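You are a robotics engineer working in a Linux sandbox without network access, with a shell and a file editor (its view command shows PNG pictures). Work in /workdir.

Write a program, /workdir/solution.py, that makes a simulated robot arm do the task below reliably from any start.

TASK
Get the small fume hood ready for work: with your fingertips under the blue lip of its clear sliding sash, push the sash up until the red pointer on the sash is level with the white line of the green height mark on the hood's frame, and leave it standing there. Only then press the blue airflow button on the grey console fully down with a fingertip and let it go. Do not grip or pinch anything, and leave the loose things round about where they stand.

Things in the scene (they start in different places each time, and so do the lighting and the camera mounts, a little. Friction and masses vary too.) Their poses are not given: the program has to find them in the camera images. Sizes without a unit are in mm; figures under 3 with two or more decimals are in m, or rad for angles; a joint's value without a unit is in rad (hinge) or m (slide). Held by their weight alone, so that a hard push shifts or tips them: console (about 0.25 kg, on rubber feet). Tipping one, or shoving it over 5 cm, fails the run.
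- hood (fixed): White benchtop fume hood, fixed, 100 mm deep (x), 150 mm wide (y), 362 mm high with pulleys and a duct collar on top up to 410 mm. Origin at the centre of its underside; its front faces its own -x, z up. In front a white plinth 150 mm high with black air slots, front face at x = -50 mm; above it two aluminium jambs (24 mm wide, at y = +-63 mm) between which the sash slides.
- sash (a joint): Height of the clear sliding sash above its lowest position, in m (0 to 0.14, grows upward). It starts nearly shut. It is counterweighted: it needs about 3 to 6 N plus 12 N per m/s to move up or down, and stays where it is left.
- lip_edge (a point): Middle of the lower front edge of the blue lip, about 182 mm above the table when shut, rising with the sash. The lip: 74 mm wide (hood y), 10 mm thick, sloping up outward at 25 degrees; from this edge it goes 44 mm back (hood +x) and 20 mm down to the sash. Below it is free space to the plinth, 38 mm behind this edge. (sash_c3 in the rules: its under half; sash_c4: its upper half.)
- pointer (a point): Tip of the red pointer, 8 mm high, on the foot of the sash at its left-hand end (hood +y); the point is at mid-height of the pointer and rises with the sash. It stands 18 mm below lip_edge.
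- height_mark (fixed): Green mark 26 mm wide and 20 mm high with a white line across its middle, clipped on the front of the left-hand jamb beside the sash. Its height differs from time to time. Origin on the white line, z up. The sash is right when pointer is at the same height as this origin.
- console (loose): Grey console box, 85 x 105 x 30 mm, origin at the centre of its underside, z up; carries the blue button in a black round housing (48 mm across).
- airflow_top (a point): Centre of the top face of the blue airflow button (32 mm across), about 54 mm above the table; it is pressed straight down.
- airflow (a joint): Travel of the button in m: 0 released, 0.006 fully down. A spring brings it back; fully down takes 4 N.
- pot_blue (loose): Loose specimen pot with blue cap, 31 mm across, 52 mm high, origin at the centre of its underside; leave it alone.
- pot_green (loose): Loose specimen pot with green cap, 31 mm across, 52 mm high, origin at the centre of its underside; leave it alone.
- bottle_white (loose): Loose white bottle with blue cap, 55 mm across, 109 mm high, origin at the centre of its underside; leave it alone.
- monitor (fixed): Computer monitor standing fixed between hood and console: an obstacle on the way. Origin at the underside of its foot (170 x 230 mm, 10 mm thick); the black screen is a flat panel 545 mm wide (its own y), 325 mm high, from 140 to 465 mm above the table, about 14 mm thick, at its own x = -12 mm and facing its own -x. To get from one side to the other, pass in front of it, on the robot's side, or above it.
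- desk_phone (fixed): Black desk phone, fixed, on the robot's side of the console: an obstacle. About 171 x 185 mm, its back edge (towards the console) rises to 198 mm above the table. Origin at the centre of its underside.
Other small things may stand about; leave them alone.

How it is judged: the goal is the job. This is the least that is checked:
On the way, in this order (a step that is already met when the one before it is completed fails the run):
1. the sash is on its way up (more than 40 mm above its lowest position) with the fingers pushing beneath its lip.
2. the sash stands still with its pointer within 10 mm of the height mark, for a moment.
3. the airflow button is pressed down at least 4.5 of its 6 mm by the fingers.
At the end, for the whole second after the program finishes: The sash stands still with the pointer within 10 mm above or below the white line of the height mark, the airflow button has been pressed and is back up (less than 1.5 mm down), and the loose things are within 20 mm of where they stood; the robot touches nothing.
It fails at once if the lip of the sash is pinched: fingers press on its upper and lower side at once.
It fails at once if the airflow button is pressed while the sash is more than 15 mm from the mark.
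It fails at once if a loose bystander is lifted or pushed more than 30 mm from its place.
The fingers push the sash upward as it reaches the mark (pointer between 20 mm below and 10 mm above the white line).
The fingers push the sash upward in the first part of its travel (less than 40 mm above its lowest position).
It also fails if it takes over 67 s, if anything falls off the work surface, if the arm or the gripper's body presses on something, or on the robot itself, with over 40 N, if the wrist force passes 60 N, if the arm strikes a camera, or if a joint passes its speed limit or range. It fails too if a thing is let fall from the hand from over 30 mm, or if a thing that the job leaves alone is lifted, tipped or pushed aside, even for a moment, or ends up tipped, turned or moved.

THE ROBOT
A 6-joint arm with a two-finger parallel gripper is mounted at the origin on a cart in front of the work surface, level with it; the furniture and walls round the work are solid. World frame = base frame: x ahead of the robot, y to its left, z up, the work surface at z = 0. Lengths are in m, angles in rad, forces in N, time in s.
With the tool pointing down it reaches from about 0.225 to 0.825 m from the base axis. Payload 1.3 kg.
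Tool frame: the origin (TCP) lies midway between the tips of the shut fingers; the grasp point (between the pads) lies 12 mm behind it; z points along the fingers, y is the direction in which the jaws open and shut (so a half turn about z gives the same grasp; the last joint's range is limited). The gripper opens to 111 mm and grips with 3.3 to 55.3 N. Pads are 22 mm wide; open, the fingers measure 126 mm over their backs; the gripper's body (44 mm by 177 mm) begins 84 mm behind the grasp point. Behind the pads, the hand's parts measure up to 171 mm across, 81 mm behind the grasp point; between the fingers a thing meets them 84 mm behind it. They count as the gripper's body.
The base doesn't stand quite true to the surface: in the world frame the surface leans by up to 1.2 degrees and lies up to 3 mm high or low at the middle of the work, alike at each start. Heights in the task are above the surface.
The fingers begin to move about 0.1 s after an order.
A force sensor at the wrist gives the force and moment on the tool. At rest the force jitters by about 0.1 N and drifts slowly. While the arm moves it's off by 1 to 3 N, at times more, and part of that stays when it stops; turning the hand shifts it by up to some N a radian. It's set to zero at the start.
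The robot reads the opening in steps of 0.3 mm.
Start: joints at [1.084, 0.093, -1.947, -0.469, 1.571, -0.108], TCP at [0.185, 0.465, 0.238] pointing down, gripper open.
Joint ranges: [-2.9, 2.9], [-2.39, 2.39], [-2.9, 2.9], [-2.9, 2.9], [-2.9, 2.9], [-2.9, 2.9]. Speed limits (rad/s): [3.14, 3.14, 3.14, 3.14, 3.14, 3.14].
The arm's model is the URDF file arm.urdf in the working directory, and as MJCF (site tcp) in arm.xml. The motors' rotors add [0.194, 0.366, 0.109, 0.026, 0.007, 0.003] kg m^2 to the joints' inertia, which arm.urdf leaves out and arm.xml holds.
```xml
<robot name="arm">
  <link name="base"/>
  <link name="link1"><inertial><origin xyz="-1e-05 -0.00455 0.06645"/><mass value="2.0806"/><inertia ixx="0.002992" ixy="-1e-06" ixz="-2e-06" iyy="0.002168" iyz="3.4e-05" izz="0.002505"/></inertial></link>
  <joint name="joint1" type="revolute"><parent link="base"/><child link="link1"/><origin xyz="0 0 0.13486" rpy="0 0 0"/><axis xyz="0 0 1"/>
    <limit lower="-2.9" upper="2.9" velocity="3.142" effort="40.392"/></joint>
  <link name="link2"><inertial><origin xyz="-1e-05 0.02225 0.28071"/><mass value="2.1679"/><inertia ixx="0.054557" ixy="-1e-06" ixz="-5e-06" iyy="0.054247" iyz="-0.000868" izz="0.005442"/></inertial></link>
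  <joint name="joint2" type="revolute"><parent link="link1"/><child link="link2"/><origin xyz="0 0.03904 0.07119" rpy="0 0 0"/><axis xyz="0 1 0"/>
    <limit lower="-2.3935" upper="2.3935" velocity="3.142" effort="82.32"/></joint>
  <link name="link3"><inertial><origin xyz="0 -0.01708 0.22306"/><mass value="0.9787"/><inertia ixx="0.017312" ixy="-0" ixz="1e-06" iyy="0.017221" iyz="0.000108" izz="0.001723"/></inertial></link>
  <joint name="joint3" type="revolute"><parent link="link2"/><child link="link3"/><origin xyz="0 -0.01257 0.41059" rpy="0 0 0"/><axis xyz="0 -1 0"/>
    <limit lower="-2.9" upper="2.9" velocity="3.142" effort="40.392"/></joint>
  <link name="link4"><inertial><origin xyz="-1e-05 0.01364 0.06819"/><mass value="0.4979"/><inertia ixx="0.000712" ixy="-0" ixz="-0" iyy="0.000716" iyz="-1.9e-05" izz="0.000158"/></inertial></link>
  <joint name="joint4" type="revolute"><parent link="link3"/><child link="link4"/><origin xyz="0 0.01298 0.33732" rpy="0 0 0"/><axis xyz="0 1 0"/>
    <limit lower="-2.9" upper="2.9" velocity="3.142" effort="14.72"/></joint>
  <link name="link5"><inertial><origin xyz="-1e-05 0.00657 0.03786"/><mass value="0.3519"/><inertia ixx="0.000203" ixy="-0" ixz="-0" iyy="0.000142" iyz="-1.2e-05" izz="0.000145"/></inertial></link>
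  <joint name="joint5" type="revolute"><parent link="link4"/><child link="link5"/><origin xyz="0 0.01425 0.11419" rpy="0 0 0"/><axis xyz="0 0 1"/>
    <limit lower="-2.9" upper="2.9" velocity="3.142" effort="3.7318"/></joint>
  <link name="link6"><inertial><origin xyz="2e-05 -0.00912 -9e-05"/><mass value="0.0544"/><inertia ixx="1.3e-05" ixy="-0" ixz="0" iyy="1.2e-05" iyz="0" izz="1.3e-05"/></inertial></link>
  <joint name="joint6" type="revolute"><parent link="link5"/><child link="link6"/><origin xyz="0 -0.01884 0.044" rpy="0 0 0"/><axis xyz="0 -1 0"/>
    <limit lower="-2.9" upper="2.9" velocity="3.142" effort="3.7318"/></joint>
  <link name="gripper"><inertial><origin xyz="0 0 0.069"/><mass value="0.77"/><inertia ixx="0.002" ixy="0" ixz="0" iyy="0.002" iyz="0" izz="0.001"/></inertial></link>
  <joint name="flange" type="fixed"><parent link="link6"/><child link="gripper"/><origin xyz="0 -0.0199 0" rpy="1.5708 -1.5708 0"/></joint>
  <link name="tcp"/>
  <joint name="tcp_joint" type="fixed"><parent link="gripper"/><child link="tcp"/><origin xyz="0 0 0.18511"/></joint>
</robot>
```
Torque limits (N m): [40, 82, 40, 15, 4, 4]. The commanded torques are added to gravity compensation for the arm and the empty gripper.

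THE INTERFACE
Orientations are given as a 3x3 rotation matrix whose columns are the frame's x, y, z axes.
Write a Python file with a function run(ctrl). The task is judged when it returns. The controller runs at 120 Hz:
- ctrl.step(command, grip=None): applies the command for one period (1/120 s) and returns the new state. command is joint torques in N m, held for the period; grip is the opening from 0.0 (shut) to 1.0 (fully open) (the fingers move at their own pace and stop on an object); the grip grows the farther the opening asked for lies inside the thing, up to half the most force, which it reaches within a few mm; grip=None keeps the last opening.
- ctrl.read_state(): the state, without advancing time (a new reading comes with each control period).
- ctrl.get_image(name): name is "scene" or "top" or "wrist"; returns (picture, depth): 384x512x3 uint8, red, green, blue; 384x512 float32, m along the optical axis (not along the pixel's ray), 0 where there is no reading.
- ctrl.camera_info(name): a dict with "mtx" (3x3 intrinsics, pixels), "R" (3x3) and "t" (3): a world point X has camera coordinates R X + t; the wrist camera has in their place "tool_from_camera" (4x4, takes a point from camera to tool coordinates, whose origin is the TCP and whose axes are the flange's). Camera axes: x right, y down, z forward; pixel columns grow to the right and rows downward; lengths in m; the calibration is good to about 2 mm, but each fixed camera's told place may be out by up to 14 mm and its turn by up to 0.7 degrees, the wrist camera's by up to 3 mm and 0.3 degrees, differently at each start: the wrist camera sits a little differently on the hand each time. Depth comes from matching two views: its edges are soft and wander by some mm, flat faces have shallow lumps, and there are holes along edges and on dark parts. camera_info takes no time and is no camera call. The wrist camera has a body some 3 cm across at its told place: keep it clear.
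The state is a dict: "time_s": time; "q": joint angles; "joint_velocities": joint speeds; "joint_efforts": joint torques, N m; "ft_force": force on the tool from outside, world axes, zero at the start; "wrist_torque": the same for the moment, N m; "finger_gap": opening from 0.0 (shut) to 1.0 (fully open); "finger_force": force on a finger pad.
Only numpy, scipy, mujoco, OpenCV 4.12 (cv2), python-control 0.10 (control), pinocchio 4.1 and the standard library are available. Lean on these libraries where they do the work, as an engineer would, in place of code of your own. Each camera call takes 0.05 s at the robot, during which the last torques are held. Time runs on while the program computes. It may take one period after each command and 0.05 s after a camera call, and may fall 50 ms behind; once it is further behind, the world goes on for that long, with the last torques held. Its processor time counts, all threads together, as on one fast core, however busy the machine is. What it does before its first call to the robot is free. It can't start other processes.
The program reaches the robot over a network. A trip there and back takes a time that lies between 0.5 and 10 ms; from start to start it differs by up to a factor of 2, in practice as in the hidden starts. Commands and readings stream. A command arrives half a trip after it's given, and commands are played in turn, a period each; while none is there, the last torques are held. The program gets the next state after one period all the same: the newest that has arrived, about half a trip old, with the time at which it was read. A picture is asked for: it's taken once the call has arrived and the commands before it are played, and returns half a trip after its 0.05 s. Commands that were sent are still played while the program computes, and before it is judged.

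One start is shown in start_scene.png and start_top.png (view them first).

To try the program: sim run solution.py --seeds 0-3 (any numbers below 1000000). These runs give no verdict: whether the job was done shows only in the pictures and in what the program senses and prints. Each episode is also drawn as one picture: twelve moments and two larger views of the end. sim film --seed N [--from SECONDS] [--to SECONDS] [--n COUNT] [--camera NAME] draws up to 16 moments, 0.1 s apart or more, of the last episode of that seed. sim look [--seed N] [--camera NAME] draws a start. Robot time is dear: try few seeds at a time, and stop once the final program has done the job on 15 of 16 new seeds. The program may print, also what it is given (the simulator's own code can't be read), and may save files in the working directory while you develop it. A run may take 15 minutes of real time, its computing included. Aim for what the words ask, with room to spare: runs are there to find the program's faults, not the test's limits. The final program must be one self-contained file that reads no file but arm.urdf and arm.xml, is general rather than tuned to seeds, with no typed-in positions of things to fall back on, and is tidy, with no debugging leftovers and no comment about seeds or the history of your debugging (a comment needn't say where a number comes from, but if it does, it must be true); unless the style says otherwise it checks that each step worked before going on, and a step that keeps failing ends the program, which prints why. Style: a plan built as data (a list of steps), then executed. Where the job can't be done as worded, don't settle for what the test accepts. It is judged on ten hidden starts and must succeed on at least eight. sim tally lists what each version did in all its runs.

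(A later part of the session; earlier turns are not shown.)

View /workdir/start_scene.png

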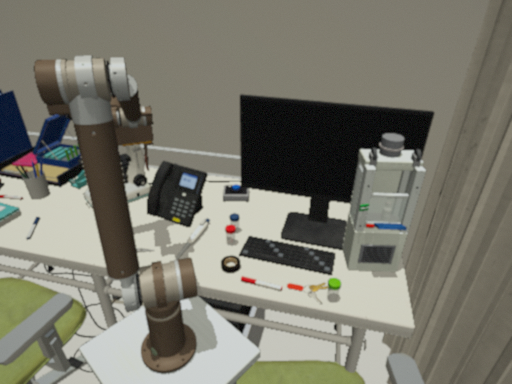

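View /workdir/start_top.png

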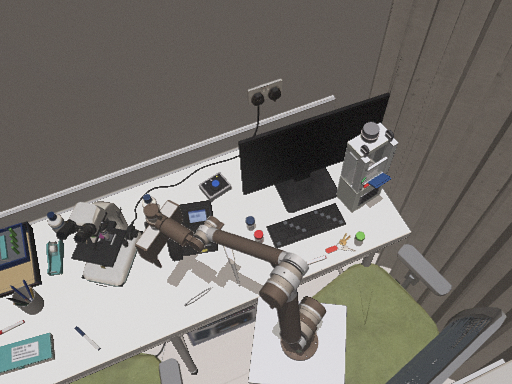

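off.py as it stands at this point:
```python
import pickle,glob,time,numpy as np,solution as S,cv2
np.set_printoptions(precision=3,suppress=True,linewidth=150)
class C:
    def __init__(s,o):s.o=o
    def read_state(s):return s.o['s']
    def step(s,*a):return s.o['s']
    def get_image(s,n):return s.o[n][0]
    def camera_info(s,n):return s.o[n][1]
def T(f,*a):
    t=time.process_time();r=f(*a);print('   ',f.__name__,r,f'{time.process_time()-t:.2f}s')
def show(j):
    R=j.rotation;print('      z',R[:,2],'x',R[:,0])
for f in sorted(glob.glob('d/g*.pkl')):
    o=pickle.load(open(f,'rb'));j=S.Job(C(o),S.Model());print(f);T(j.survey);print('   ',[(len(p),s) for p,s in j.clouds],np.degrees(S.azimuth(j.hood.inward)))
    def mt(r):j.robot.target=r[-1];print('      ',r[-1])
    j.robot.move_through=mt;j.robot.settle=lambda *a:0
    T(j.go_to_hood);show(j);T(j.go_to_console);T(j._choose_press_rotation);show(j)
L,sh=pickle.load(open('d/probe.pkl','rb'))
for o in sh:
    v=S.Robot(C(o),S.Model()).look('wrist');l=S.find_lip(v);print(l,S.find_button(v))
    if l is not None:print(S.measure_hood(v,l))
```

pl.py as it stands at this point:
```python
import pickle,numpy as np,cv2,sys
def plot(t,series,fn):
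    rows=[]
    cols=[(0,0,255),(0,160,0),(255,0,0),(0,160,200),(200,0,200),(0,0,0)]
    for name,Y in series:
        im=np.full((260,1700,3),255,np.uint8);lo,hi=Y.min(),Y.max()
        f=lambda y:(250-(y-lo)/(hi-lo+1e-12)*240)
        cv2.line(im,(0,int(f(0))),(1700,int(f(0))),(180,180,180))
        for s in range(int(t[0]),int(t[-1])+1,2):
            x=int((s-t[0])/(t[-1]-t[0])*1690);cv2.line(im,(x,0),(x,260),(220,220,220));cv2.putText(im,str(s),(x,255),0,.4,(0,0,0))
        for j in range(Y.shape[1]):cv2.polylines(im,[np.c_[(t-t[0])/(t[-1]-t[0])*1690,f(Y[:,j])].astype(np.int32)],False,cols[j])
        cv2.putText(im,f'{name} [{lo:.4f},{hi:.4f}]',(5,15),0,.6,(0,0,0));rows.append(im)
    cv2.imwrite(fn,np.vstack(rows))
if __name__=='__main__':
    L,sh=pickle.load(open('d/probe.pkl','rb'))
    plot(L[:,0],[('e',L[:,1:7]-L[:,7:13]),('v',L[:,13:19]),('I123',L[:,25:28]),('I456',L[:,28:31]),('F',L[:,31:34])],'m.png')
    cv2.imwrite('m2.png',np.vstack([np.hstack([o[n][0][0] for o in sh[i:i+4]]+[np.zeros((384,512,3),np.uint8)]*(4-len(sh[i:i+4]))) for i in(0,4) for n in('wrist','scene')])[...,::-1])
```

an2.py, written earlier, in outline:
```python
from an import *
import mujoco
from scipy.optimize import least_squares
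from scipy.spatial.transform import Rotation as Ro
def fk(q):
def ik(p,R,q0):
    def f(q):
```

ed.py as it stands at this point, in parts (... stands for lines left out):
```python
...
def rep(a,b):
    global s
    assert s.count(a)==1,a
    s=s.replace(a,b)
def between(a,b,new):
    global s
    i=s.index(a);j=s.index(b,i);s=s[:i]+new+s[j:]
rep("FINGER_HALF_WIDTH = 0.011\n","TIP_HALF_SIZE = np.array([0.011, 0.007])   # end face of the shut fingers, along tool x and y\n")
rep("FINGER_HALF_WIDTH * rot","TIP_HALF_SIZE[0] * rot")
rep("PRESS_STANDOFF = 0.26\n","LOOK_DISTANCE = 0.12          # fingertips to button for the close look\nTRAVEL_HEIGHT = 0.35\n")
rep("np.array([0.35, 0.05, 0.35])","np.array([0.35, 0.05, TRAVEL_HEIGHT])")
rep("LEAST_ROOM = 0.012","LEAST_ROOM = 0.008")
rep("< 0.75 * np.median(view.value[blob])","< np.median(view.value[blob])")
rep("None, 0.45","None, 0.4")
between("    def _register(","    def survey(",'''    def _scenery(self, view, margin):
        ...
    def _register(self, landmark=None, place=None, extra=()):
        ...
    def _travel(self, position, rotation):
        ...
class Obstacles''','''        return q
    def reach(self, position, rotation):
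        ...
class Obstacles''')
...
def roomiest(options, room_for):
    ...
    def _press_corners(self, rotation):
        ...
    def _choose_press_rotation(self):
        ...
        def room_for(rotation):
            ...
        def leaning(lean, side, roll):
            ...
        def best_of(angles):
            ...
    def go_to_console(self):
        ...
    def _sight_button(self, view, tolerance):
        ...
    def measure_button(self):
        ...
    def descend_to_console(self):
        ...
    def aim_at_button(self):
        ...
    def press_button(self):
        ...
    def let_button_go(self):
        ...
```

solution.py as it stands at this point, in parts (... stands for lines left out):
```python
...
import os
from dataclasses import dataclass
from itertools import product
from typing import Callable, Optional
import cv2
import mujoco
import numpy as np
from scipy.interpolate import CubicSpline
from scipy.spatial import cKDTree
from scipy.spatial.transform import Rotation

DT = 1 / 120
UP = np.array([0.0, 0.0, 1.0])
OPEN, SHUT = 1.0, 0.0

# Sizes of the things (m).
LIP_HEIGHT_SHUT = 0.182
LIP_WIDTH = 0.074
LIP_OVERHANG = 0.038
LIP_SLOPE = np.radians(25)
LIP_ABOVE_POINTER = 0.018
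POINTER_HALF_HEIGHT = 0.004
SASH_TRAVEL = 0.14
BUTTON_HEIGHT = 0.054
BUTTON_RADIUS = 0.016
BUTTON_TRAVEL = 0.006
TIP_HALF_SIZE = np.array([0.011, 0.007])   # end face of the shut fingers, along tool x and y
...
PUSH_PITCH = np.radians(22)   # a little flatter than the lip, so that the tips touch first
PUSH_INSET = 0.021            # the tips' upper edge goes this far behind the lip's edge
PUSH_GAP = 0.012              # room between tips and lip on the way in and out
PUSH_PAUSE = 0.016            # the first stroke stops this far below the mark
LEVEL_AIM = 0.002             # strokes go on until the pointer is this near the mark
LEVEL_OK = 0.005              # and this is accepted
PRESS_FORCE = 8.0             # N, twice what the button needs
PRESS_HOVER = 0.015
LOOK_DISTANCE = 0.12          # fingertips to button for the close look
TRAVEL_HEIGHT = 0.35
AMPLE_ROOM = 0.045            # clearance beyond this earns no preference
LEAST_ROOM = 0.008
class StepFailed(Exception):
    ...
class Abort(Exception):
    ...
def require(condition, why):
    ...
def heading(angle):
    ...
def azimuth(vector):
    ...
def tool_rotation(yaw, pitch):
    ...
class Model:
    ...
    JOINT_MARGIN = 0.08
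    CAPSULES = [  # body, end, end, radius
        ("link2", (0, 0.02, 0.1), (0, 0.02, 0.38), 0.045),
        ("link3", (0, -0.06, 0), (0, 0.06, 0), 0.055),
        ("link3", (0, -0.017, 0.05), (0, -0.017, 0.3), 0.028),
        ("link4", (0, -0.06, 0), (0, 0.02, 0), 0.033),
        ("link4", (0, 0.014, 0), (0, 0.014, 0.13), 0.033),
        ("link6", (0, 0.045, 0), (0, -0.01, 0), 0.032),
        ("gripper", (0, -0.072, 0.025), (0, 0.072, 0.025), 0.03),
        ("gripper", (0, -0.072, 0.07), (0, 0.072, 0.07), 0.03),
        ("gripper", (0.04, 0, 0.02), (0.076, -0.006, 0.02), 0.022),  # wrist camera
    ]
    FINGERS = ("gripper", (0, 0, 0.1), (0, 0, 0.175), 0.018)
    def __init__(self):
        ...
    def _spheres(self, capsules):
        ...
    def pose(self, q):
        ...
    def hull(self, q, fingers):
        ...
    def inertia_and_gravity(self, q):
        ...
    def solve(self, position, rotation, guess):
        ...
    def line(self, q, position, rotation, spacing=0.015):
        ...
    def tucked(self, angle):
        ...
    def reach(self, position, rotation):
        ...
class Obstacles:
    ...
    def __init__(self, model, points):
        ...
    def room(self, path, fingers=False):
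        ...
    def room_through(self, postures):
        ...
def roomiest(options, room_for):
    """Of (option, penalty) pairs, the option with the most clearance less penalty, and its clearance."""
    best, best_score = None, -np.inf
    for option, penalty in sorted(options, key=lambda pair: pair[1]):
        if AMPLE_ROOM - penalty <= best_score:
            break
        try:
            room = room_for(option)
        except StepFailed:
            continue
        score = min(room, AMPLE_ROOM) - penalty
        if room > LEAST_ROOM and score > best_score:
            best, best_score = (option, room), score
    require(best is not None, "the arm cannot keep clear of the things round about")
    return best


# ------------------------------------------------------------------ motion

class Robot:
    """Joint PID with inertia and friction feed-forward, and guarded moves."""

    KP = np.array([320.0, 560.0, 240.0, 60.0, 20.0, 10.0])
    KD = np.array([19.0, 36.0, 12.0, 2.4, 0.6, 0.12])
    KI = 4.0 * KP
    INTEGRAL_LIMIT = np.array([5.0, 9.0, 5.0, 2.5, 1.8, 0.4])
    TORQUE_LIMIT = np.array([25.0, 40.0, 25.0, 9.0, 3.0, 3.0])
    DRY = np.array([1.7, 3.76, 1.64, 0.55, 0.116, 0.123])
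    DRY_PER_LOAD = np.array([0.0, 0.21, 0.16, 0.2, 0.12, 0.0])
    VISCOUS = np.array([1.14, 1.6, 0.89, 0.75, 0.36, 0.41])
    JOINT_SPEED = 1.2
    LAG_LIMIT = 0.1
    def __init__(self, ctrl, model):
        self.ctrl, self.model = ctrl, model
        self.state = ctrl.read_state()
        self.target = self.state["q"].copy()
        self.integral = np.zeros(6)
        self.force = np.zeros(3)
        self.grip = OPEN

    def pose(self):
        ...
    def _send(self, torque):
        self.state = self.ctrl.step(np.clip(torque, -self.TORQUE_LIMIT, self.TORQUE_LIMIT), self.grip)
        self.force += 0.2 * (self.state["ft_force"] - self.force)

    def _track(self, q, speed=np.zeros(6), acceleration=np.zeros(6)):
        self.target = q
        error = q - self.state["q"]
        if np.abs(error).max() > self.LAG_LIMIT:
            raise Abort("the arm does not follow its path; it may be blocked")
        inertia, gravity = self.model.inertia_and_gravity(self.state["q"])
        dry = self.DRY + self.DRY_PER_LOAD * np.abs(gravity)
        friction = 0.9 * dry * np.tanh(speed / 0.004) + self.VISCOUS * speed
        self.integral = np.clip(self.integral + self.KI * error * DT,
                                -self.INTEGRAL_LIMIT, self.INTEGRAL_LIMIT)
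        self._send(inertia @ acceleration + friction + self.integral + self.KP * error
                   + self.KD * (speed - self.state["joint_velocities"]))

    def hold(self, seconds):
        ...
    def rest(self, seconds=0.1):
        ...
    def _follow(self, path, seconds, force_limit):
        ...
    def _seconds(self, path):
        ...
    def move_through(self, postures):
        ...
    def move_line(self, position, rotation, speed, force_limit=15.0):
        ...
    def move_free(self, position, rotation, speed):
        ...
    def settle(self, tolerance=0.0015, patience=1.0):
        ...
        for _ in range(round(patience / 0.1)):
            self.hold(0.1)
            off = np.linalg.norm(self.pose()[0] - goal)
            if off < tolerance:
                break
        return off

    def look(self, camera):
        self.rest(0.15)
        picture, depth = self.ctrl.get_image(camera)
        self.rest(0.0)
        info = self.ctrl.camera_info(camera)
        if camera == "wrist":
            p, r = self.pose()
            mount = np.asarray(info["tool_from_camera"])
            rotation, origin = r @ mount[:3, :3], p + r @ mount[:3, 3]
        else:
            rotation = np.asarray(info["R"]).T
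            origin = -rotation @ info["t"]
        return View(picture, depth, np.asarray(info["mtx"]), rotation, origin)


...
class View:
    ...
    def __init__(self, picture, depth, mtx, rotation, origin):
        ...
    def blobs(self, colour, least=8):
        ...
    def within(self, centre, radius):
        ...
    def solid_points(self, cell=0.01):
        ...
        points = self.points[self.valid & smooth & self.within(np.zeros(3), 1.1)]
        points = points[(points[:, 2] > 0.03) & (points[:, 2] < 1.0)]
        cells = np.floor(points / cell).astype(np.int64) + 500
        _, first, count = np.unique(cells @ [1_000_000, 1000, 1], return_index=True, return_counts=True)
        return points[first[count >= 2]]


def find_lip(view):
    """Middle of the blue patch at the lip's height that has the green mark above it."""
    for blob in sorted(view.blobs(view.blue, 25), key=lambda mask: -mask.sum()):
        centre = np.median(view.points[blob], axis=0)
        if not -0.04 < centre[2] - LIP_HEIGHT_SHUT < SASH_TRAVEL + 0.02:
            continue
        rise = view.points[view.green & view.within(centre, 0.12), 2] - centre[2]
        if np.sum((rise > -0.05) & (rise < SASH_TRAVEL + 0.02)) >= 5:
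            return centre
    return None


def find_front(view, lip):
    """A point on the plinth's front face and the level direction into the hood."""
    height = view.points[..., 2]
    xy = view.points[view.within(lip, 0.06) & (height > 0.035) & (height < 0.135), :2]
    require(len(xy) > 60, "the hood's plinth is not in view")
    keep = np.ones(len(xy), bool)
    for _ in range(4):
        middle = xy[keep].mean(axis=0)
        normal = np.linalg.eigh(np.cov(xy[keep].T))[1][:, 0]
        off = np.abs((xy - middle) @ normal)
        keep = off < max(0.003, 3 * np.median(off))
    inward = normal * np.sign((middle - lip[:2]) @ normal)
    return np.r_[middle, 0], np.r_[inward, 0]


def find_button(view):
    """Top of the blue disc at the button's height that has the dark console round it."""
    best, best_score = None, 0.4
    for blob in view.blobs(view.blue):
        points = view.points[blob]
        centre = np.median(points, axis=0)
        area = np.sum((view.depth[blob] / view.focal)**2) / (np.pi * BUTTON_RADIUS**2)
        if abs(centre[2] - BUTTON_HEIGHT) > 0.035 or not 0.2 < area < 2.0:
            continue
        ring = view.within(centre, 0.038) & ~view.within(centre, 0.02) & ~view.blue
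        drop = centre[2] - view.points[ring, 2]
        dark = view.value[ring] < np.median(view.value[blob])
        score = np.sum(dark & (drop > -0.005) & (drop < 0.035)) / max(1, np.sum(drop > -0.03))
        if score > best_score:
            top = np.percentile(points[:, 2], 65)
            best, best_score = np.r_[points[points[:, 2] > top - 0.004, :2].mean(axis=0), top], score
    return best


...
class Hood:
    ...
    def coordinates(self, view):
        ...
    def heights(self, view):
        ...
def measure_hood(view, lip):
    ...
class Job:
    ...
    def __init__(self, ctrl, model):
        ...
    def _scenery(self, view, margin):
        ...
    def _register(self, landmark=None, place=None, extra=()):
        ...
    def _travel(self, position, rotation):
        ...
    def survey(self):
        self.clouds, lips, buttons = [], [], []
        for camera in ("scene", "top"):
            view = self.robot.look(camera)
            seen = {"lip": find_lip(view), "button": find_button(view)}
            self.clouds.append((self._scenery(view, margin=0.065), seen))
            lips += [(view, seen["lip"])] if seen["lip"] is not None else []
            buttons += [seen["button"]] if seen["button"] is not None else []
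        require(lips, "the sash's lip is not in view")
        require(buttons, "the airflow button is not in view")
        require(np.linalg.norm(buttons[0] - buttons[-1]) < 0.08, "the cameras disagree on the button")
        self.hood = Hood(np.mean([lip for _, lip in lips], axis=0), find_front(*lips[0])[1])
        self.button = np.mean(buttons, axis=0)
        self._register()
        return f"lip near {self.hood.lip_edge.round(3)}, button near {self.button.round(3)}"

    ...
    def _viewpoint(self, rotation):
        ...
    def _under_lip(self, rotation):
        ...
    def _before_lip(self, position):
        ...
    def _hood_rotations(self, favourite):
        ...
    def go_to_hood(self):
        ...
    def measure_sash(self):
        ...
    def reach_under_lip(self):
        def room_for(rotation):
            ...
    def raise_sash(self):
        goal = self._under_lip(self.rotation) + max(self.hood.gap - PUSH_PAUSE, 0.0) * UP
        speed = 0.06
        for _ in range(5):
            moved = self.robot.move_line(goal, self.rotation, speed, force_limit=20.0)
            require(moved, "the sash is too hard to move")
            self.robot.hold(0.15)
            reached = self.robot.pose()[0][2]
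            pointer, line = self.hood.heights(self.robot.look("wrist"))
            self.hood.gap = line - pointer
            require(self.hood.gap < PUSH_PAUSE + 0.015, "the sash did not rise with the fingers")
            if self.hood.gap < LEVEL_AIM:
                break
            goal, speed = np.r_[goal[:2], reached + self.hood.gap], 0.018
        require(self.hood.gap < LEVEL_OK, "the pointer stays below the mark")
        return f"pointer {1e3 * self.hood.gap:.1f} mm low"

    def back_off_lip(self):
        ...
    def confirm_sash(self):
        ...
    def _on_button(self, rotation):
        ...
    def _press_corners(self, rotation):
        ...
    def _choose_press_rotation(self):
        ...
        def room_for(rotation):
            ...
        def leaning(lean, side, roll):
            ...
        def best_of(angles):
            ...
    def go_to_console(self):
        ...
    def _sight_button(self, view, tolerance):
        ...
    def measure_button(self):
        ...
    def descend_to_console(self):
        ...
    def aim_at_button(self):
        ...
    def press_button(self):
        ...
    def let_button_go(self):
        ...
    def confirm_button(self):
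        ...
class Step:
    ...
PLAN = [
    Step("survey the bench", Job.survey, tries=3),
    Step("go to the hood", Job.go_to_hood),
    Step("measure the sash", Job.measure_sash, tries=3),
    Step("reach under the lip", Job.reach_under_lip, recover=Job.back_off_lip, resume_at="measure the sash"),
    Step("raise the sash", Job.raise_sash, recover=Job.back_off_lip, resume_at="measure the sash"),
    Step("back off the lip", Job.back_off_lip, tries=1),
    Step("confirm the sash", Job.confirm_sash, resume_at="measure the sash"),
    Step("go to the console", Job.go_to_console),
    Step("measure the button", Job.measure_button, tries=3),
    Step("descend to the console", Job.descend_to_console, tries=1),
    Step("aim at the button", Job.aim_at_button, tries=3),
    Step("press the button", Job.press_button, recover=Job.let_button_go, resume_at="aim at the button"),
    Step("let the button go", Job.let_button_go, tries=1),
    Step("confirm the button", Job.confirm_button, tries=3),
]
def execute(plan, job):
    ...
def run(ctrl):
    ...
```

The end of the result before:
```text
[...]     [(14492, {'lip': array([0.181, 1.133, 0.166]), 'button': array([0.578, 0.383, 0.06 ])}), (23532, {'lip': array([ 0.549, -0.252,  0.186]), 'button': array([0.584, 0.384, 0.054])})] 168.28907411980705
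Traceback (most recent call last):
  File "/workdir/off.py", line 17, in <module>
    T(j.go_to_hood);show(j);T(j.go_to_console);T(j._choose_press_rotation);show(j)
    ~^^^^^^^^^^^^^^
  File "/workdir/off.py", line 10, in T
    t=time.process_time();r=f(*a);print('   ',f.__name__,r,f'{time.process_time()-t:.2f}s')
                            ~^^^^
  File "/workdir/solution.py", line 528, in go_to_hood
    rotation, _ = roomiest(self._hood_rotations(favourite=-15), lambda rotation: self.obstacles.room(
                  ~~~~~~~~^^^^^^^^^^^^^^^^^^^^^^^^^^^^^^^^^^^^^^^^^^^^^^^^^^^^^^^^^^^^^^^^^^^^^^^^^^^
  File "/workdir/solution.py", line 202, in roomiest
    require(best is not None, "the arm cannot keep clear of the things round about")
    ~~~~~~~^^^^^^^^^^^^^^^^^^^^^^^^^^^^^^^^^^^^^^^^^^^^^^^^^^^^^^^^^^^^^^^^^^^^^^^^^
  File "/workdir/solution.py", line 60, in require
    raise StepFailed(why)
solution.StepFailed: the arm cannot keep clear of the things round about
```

```bash
cd /workdir; cat > ed2.py <<'E'
exec(open('ed.py').read().split('rep("FINGER_HALF')[0])
between("def find_lip","def find_front",'''def find_lip(view):
    """Middle of the lip-sized blue patch with the red pointer beside it and the green mark near."""
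    for blob in sorted(view.blobs(view.blue, 25), key=lambda mask: -mask.sum()):
        points = view.points[blob]
        centre = np.median(points, axis=0)
        spread = np.percentile(np.linalg.norm(points - centre, axis=1), 80)
        if not (-0.04 < centre[2] - LIP_HEIGHT_SHUT < SASH_TRAVEL + 0.02 and 0.015 < spread < 0.05
                and np.linalg.norm(centre[:2]) < REACH):
            continue
        near = view.within(centre, 0.12)
        pointer = view.points[view.red & near, 2] - centre[2]
        mark = view.points[view.green & near, 2] - centre[2]
        if np.sum(np.abs(pointer) < 0.05) >= 4 and np.sum((mark > -0.05) & (mark < SASH_TRAVEL + 0.02)) >= 4:
            return centre
    return None


''')
rep("OPEN, SHUT = 1.0, 0.0\n","OPEN, SHUT = 1.0, 0.0\nREACH = 0.9   # things farther than this from the base cannot be part of the job\n")
rep("or not 0.2 < area < 2.0:","or not 0.2 < area < 2.0 or np.linalg.norm(centre) > REACH:")
rep('''        require(np.linalg.norm(buttons[0]''','''        require(np.linalg.norm(lips[0][1] - lips[-1][1]) < 0.08, "the cameras disagree on the lip")
        require(np.linalg.norm(buttons[0]''')
open('solution.py','w').write(s)
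E
python ed2.py; OMP_NUM_THREADS=1 python off.py | grep -v '^      '
cat > mk.sh <<'E'
cp solution.py dev.py; cat >> dev.py <<'F'

_run=run
def run(ctrl):
    import pickle,time
    log=[];shots=[];send=Robot._send;look=Robot.look
    def _s(self,t):
        send(self,t);s=self.state;log.append(np.r_[s['time_s'],self.target,s['q'],s['joint_velocities'],t,self.integral,s['ft_force'],s['finger_gap'],s['finger_force']])
    Robot._send=_s
    class W:
        def __getattr__(s,n):return getattr(ctrl,n)
        def get_image(s,n):
            r=ctrl.get_image(n);shots.append({n:(r,ctrl.camera_info(n)),'s':ctrl.read_state()});return r
    try:_run(W())
    finally:
        fn=f'/workdir/d/r_{os.getpid()}_{int(time.time())%100000}.pkl';pickle.dump((np.array(log),shots),open(fn,'wb'));print(fn)
F
E
sh mk.sh; sim run dev.py --seeds 1
```

```text
d/g0_1026.pkl
    survey lip near [ 0.554 -0.234  0.18 ], button near [0.535 0.398 0.051] 0.33s
    [(14181, {'lip': array([ 0.561, -0.245,  0.186]), 'button': array([0.543, 0.384, 0.054])}), (22550, {'lip': array([ 0.548, -0.222,  0.174]), 'button': array([0.526, 0.413, 0.048])})] 46.275404553042435
    go_to_hood clearance 72 mm 0.03s
    go_to_console clearance 57 mm 1.39s
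    _choose_press_rotation hand leaning 21 deg, clearance 46 mm 1.39s
d/g1_1024.pkl
    survey lip near [ 0.532 -0.261  0.193], button near [0.539 0.363 0.048] 0.30s
    [(14162, {'lip': array([ 0.532, -0.256,  0.191]), 'button': array([0.537, 0.371, 0.043])}), (23894, {'lip': array([ 0.533, -0.267,  0.195]), 'button': array([0.54 , 0.355, 0.053])})] 37.31291843076686
    go_to_hood clearance 78 mm 0.02s
    go_to_console clearance 48 mm 1.38s
    _choose_press_rotation hand leaning 25 deg, clearance 45 mm 1.18s
d/g2_1023.pkl
    survey lip near [ 0.535 -0.242  0.183], button near [0.568 0.383 0.057] 0.20s
    [(14200, {'lip': array([ 0.523, -0.241,  0.182]), 'button': array([0.556, 0.383, 0.054])}), (23677, {'lip': array([ 0.548, -0.243,  0.184]), 'button': array([0.58 , 0.382, 0.059])})] 29.326680557287474
    go_to_hood clearance 76 mm 0.02s
    go_to_console clearance 45 mm 1.15s
    _choose_press_rotation hand leaning 25 deg, clearance 45 mm 1.12s
d/g3_1019.pkl
    survey lip near [ 0.544 -0.255  0.191], button near [0.581 0.383 0.057] 0.20s
    [(14492, {'lip': array([ 0.538, -0.258,  0.196]), 'button': array([0.578, 0.383, 0.06 ])}), (23532, {'lip': array([ 0.549, -0.252,  0.186]), 'button': array([0.584, 0.384, 0.054])})] 26.896937487891524
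    go_to_hood clearance 72 mm 0.03s
    go_to_console clearance 49 mm 1.39s
    _choose_press_rotation hand leaning 25 deg, clearance 46 mm 1.35s
d/g4_1053.pkl
    survey lip near [ 0.546 -0.242  0.186], button near [0.546 0.394 0.047] 0.20s
    [(14318, {'lip': array([ 0.547, -0.241,  0.198]), 'button': array([0.545, 0.395, 0.054])}), (23291, {'lip': array([ 0.546, -0.243,  0.175]), 'button': array([0.546, 0.392, 0.04 ])})] 28.691778784004324
    go_to_hood clearance 78 mm 0.04s
    go_to_console clearance 56 mm 1.26s
    _choose_press_rotation hand leaning 25 deg, clearance 49 mm 1.21s
d/g5_1056.pkl
    survey lip near [ 0.556 -0.239  0.174], button near [0.577 0.381 0.041] 0.20s
    [(14276, {'lip': array([ 0.559, -0.236,  0.178]), 'button': array([0.578, 0.386, 0.043])}), (23449, {'lip': array([ 0.553, -0.242,  0.17 ]), 'button': array([0.576, 0.376, 0.04 ])})] 32.91919580831198
    go_to_hood clearance 90 mm 0.04s
    go_to_console clearance 48 mm 1.49s
    _choose_press_rotation hand leaning 25 deg, clearance 40 mm 1.40s
None None
None None
[ 0.548 -0.242  0.193] None
Hood(lip_edge=array([ 0.54 , -0.256,  0.192]), inward=array([0.699, 0.715, 0.   ]), gap=np.float64(0.10311499841556887))
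[ 0.548 -0.238  0.193] None
Hood(lip_edge=array([ 0.541, -0.256,  0.191]), inward=array([0.704, 0.711, 0.   ]), gap=np.float64(0.10358598925261833))
[ 0.548 -0.246  0.194] None
Hood(lip_edge=array([ 0.541, -0.257,  0.191]), inward=array([0.699, 0.715, 0.   ]), gap=np.float64(0.10373909473784737))
None [0.54  0.393 0.056]
None [0.538 0.392 0.056]
seed 1: ran (40.77 s, 1.06 s of it while the program computed)
  peaks (forces smoothed over 0.04 s; joint_speed as a share of its limit): {'wrist_N': 9.59, 'joint_speed': 0.39}
  printed:
      0.5 s  survey the bench: lip near [ 0.554 -0.232  0.18 ], button near [0.535 0.397 0.051]
      6.7 s  go to the hood: clearance 70 mm
      6.9 s  measure the sash: lip edge at [ 0.54  -0.257  0.191], hood turned 46 deg, pointer 103.5 mm low
      9.9 s  reach under the lip: clearance 55 mm
     18.4 s  raise the sash: pointer 3.2 mm low
     21.8 s  back off the lip: done
     22.0 s  confirm the sash: pointer 3.7 mm low
     28.2 s  go to the console: clearance 59 mm
     28.4 s  measure the button: button at [0.539 0.395 0.055], hand leaning 21 deg, clearance 47 mm
     31.4 s  descend to the console: done
     31.6 s  aim at the button: button at [0.541 0.394 0.055]
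     36.5 s  press the button: 7.7 N at 6.4 mm below the button's top
     38.9 s  let the button go: done
     39.2 s  confirm the button: button within 1.9 mm of where it was
    The sash is at its mark and the airflow button has been pressed.
    /workdir/d/r_1448_25549.pkl
seed 1 drawn, picture: /workdir/pics/film_8_1.png
1 run
```

```bash
cd /workdir; cat > pl2.py <<'E'
from pl import *
from an2 import fk
L,sh=pickle.load(open(sys.argv[1],'rb'))
A=L
if len(sys.argv)>2:L=L[(L[:,0]>float(sys.argv[2]))&(L[:,0]<float(sys.argv[3]))]
p=np.array([fk(q)[0] for q in L[:,7:13]]);pd=np.array([fk(q)[0] for q in L[:,1:7]])
plot(L[:,0],[('e',L[:,1:7]-L[:,7:13]),('ep mm',(pd-p)*1e3),('z',np.c_[p[:,2],pd[:,2]]),('v',L[:,13:19]),('F',L[:,31:34])],'m.png')
w=[o['wrist'][0][0] for o in sh if 'wrist' in o];w+=[w[0]*0]*(-len(w)%4)
cv2.imwrite('m2.png',np.vstack([np.hstack(w[i:i+4]) for i in range(0,len(w),4)])[...,::-1])
E
python pl2.py d/r_1448_25549.pkl
```

View /workdir/m.png

View /workdir/m2.png

View /workdir/pics/film_8_1.png

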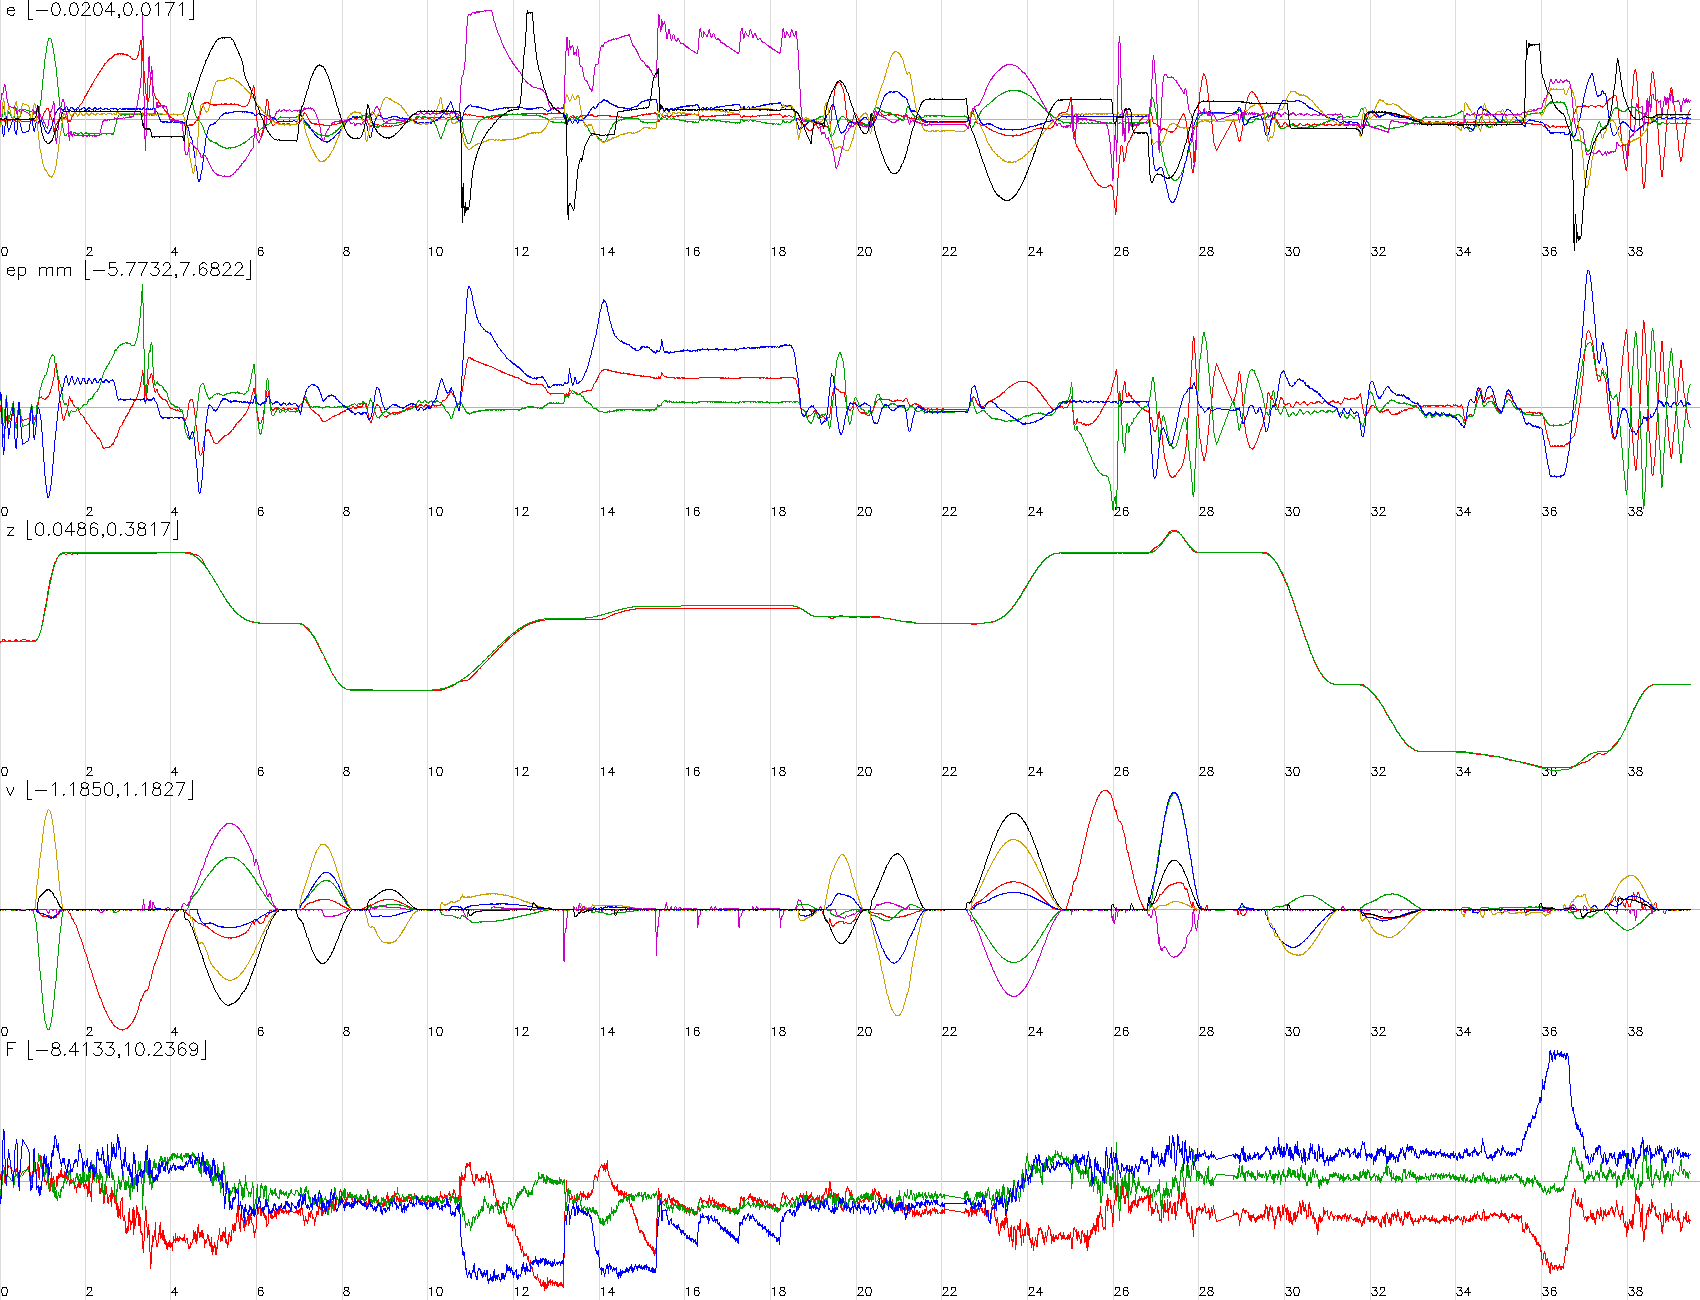

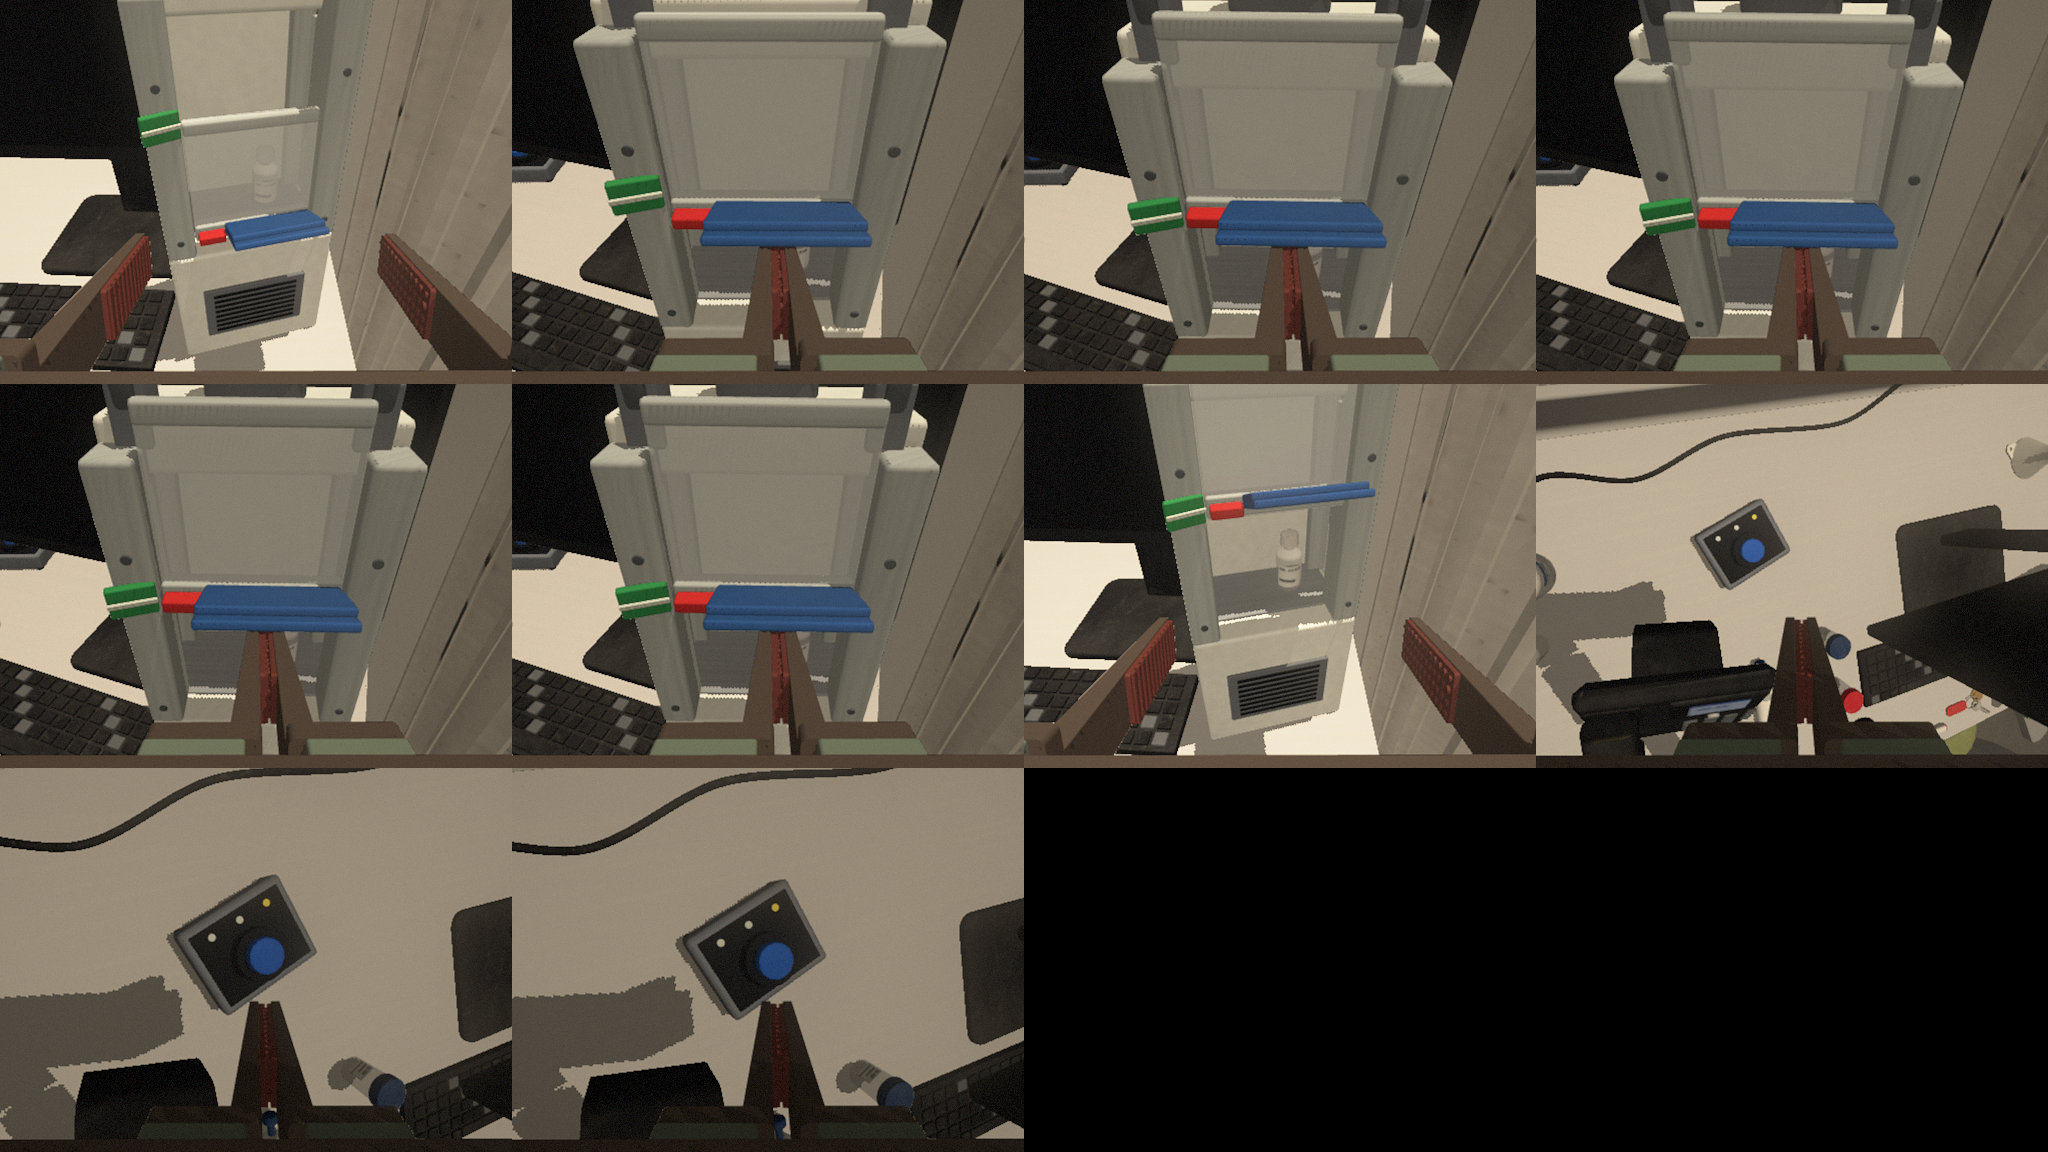

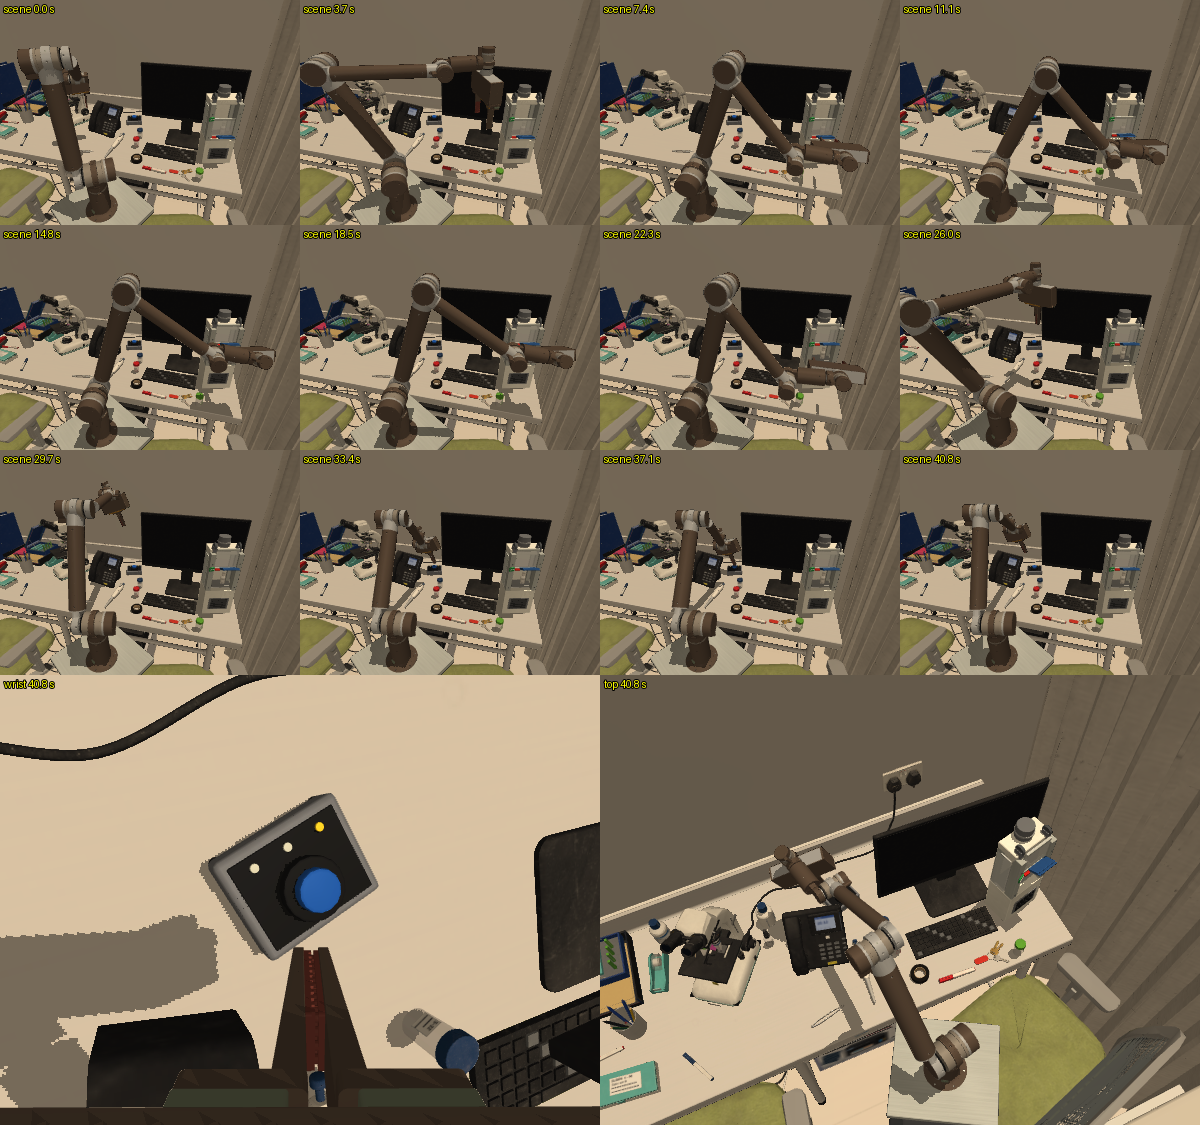

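```bash
cd /workdir; cat > ed3.py <<'E'
exec(open('ed.py').read().split('rep("FINGER_HALF')[0])
rep('''        self.state = self.ctrl.step(np.clip(torque, -self.TORQUE_LIMIT, self.TORQUE_LIMIT), self.grip)
        self.force += 0.2 * (self.state["ft_force"] - self.force)
''','''        before = self.state
        self.state = now = self.ctrl.step(np.clip(torque, -self.TORQUE_LIMIT, self.TORQUE_LIMIT), self.grip)
        self.force += 0.2 * (now["ft_force"] - self.force)
        # The angles show the links' sway in the gears and the speeds do not. Stiffness acting
        # on that sway would feed it, so its quick part is estimated here and left out.
        elapsed = now["time_s"] - before["time_s"]
        driven = 0.5 * (now["joint_velocities"] + before["joint_velocities"]) * elapsed
        self.sway = (self.sway + now["q"] - before["q"] - driven) * np.exp(-self.SWAY_FADE * elapsed)
''')
rep("self.integral + self.KP * error\n","self.integral + self.KP * (error + self.sway)\n")
rep("self.KI * error * DT","self.KI * (error + self.sway) * DT")
rep("        self.force = np.zeros(3)\n","        self.sway = np.zeros(6)\n        self.force = np.zeros(3)\n")
rep("    JOINT_SPEED = 1.2\n","    SWAY_FADE = 4.0   # 1/s\n    JOINT_SPEED = 1.2\n")
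rep('''        picture, depth = self.ctrl.get_image(camera)
''','''        p, r = self.pose()
        picture, depth = self.ctrl.get_image(camera)
''')
rep('''            p, r = self.pose()
            mount''','''            mount''')
rep('''    def look(self''','''    def rise_to_target(self, patience=1.5):
        """Keep pushing until the tool has come up to its target's height."""
        height = self.model.pose(self.target)[0][2]
        for _ in range(round(patience / DT)):
            if self.pose()[0][2] > height - 0.0005:
                break
            self._track(self.target)

    def look(self''')
rep('''            self.robot.hold(0.15)
            reached''','''            self.robot.rise_to_target()
            reached''')
rep("for _ in range(5):\n            moved","for _ in range(4):\n            moved")
open('solution.py','w').write(s)
E
python ed3.py; sh mk.sh; sim run dev.py --seeds 2-4
```

```text
seed 2: ran (39.29 s, 1.78 s of it while the program computed)
  peaks (forces smoothed over 0.04 s; joint_speed as a share of its limit): {'wrist_N': 9.32, 'joint_speed': 0.4}
  printed:
      0.5 s  survey the bench: lip near [ 0.538 -0.243  0.183], button near [0.571 0.385 0.055]
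      7.2 s  go to the hood: clearance 78 mm
      7.5 s  measure the sash: lip edge at [ 0.513 -0.259  0.186], hood turned 28 deg, pointer 72.9 mm low
     10.6 s  reach under the lip: clearance 63 mm
     15.7 s  raise the sash: pointer 0.6 mm low
     18.6 s  back off the lip: done
     18.8 s  confirm the sash: pointer 0.8 mm low
     26.4 s  go to the console: clearance 44 mm
     26.6 s  measure the button: button at [0.566 0.38  0.054], hand leaning 25 deg, clearance 38 mm
     30.0 s  descend to the console: done
     30.2 s  aim at the button: button at [0.566 0.38  0.055]
     35.1 s  press the button: 7.3 N at 5.3 mm below the button's top
     37.5 s  let the button go: done
     37.7 s  confirm the button: button within 3.1 mm of where it was
    The sash is at its mark and the airflow button has been pressed.
    /workdir/d/r_1523_25668.pkl
seed 3: ran (42.79 s, 1.47 s of it while the program computed)
  peaks (forces smoothed over 0.04 s; joint_speed as a share of its limit): {'wrist_N': 9.53, 'joint_speed': 0.4}
  printed:
      0.5 s  survey the bench: lip near [ 0.53  -0.261  0.194], button near [0.536 0.362 0.051]
      6.4 s  go to the hood: clearance 76 mm
      6.6 s  measure the sash: lip edge at [ 0.515 -0.272  0.196], hood turned 38 deg, pointer 81.7 mm low
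      9.6 s  reach under the lip: clearance 64 mm
     20.2 s  raise the sash: pointer 2.7 mm low
     23.5 s  back off the lip: done
     23.8 s  confirm the sash: pointer 2.6 mm low
     29.8 s  go to the console: clearance 46 mm
     30.1 s  measure the button: button at [0.546 0.373 0.057], hand leaning 16 deg, clearance 36 mm
     33.3 s  descend to the console: done
     33.5 s  aim at the button: button at [0.546 0.373 0.057]
     38.5 s  press the button: 7.6 N at 7.9 mm below the button's top
     41.0 s  let the button go: done
     41.2 s  confirm the button: button within 3.0 mm of where it was
    The sash is at its mark and the airflow button has been pressed.
    /workdir/d/r_1524_25679.pkl
seed 4: ran (40.68 s, 1.73 s of it while the program computed)
  peaks (forces smoothed over 0.04 s; joint_speed as a share of its limit): {'wrist_N': 9.46, 'joint_speed': 0.4}
  printed:
      0.6 s  survey the bench: lip near [ 0.546 -0.24   0.186], button near [0.546 0.395 0.045]
      7.3 s  go to the hood: clearance 77 mm
      7.5 s  measure the sash: lip edge at [ 0.541 -0.251  0.197], hood turned 29 deg, pointer 96.8 mm low
     10.6 s  reach under the lip: clearance 63 mm
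     17.0 s  raise the sash: pointer 0.4 mm low
     20.0 s  back off the lip: done
     20.2 s  confirm the sash: pointer 0.8 mm low
     27.7 s  go to the console: clearance 63 mm
     27.9 s  measure the button: button at [0.564 0.4   0.056], hand leaning 25 deg, clearance 45 mm
     31.3 s  descend to the console: done
     31.6 s  aim at the button: button at [0.565 0.4   0.055]
     36.4 s  press the button: 7.6 N at 6.1 mm below the button's top
     38.9 s  let the button go: done
     39.1 s  confirm the button: button within 3.3 mm of where it was
    The sash is at its mark and the airflow button has been pressed.
    /workdir/d/r_1526_25671.pkl
seed 2 drawn, picture: /workdir/pics/film_11_2.png
seed 3 drawn, picture: /workdir/pics/film_11_3.png
seed 4 drawn, picture: /workdir/pics/film_11_4.png
3 run
```

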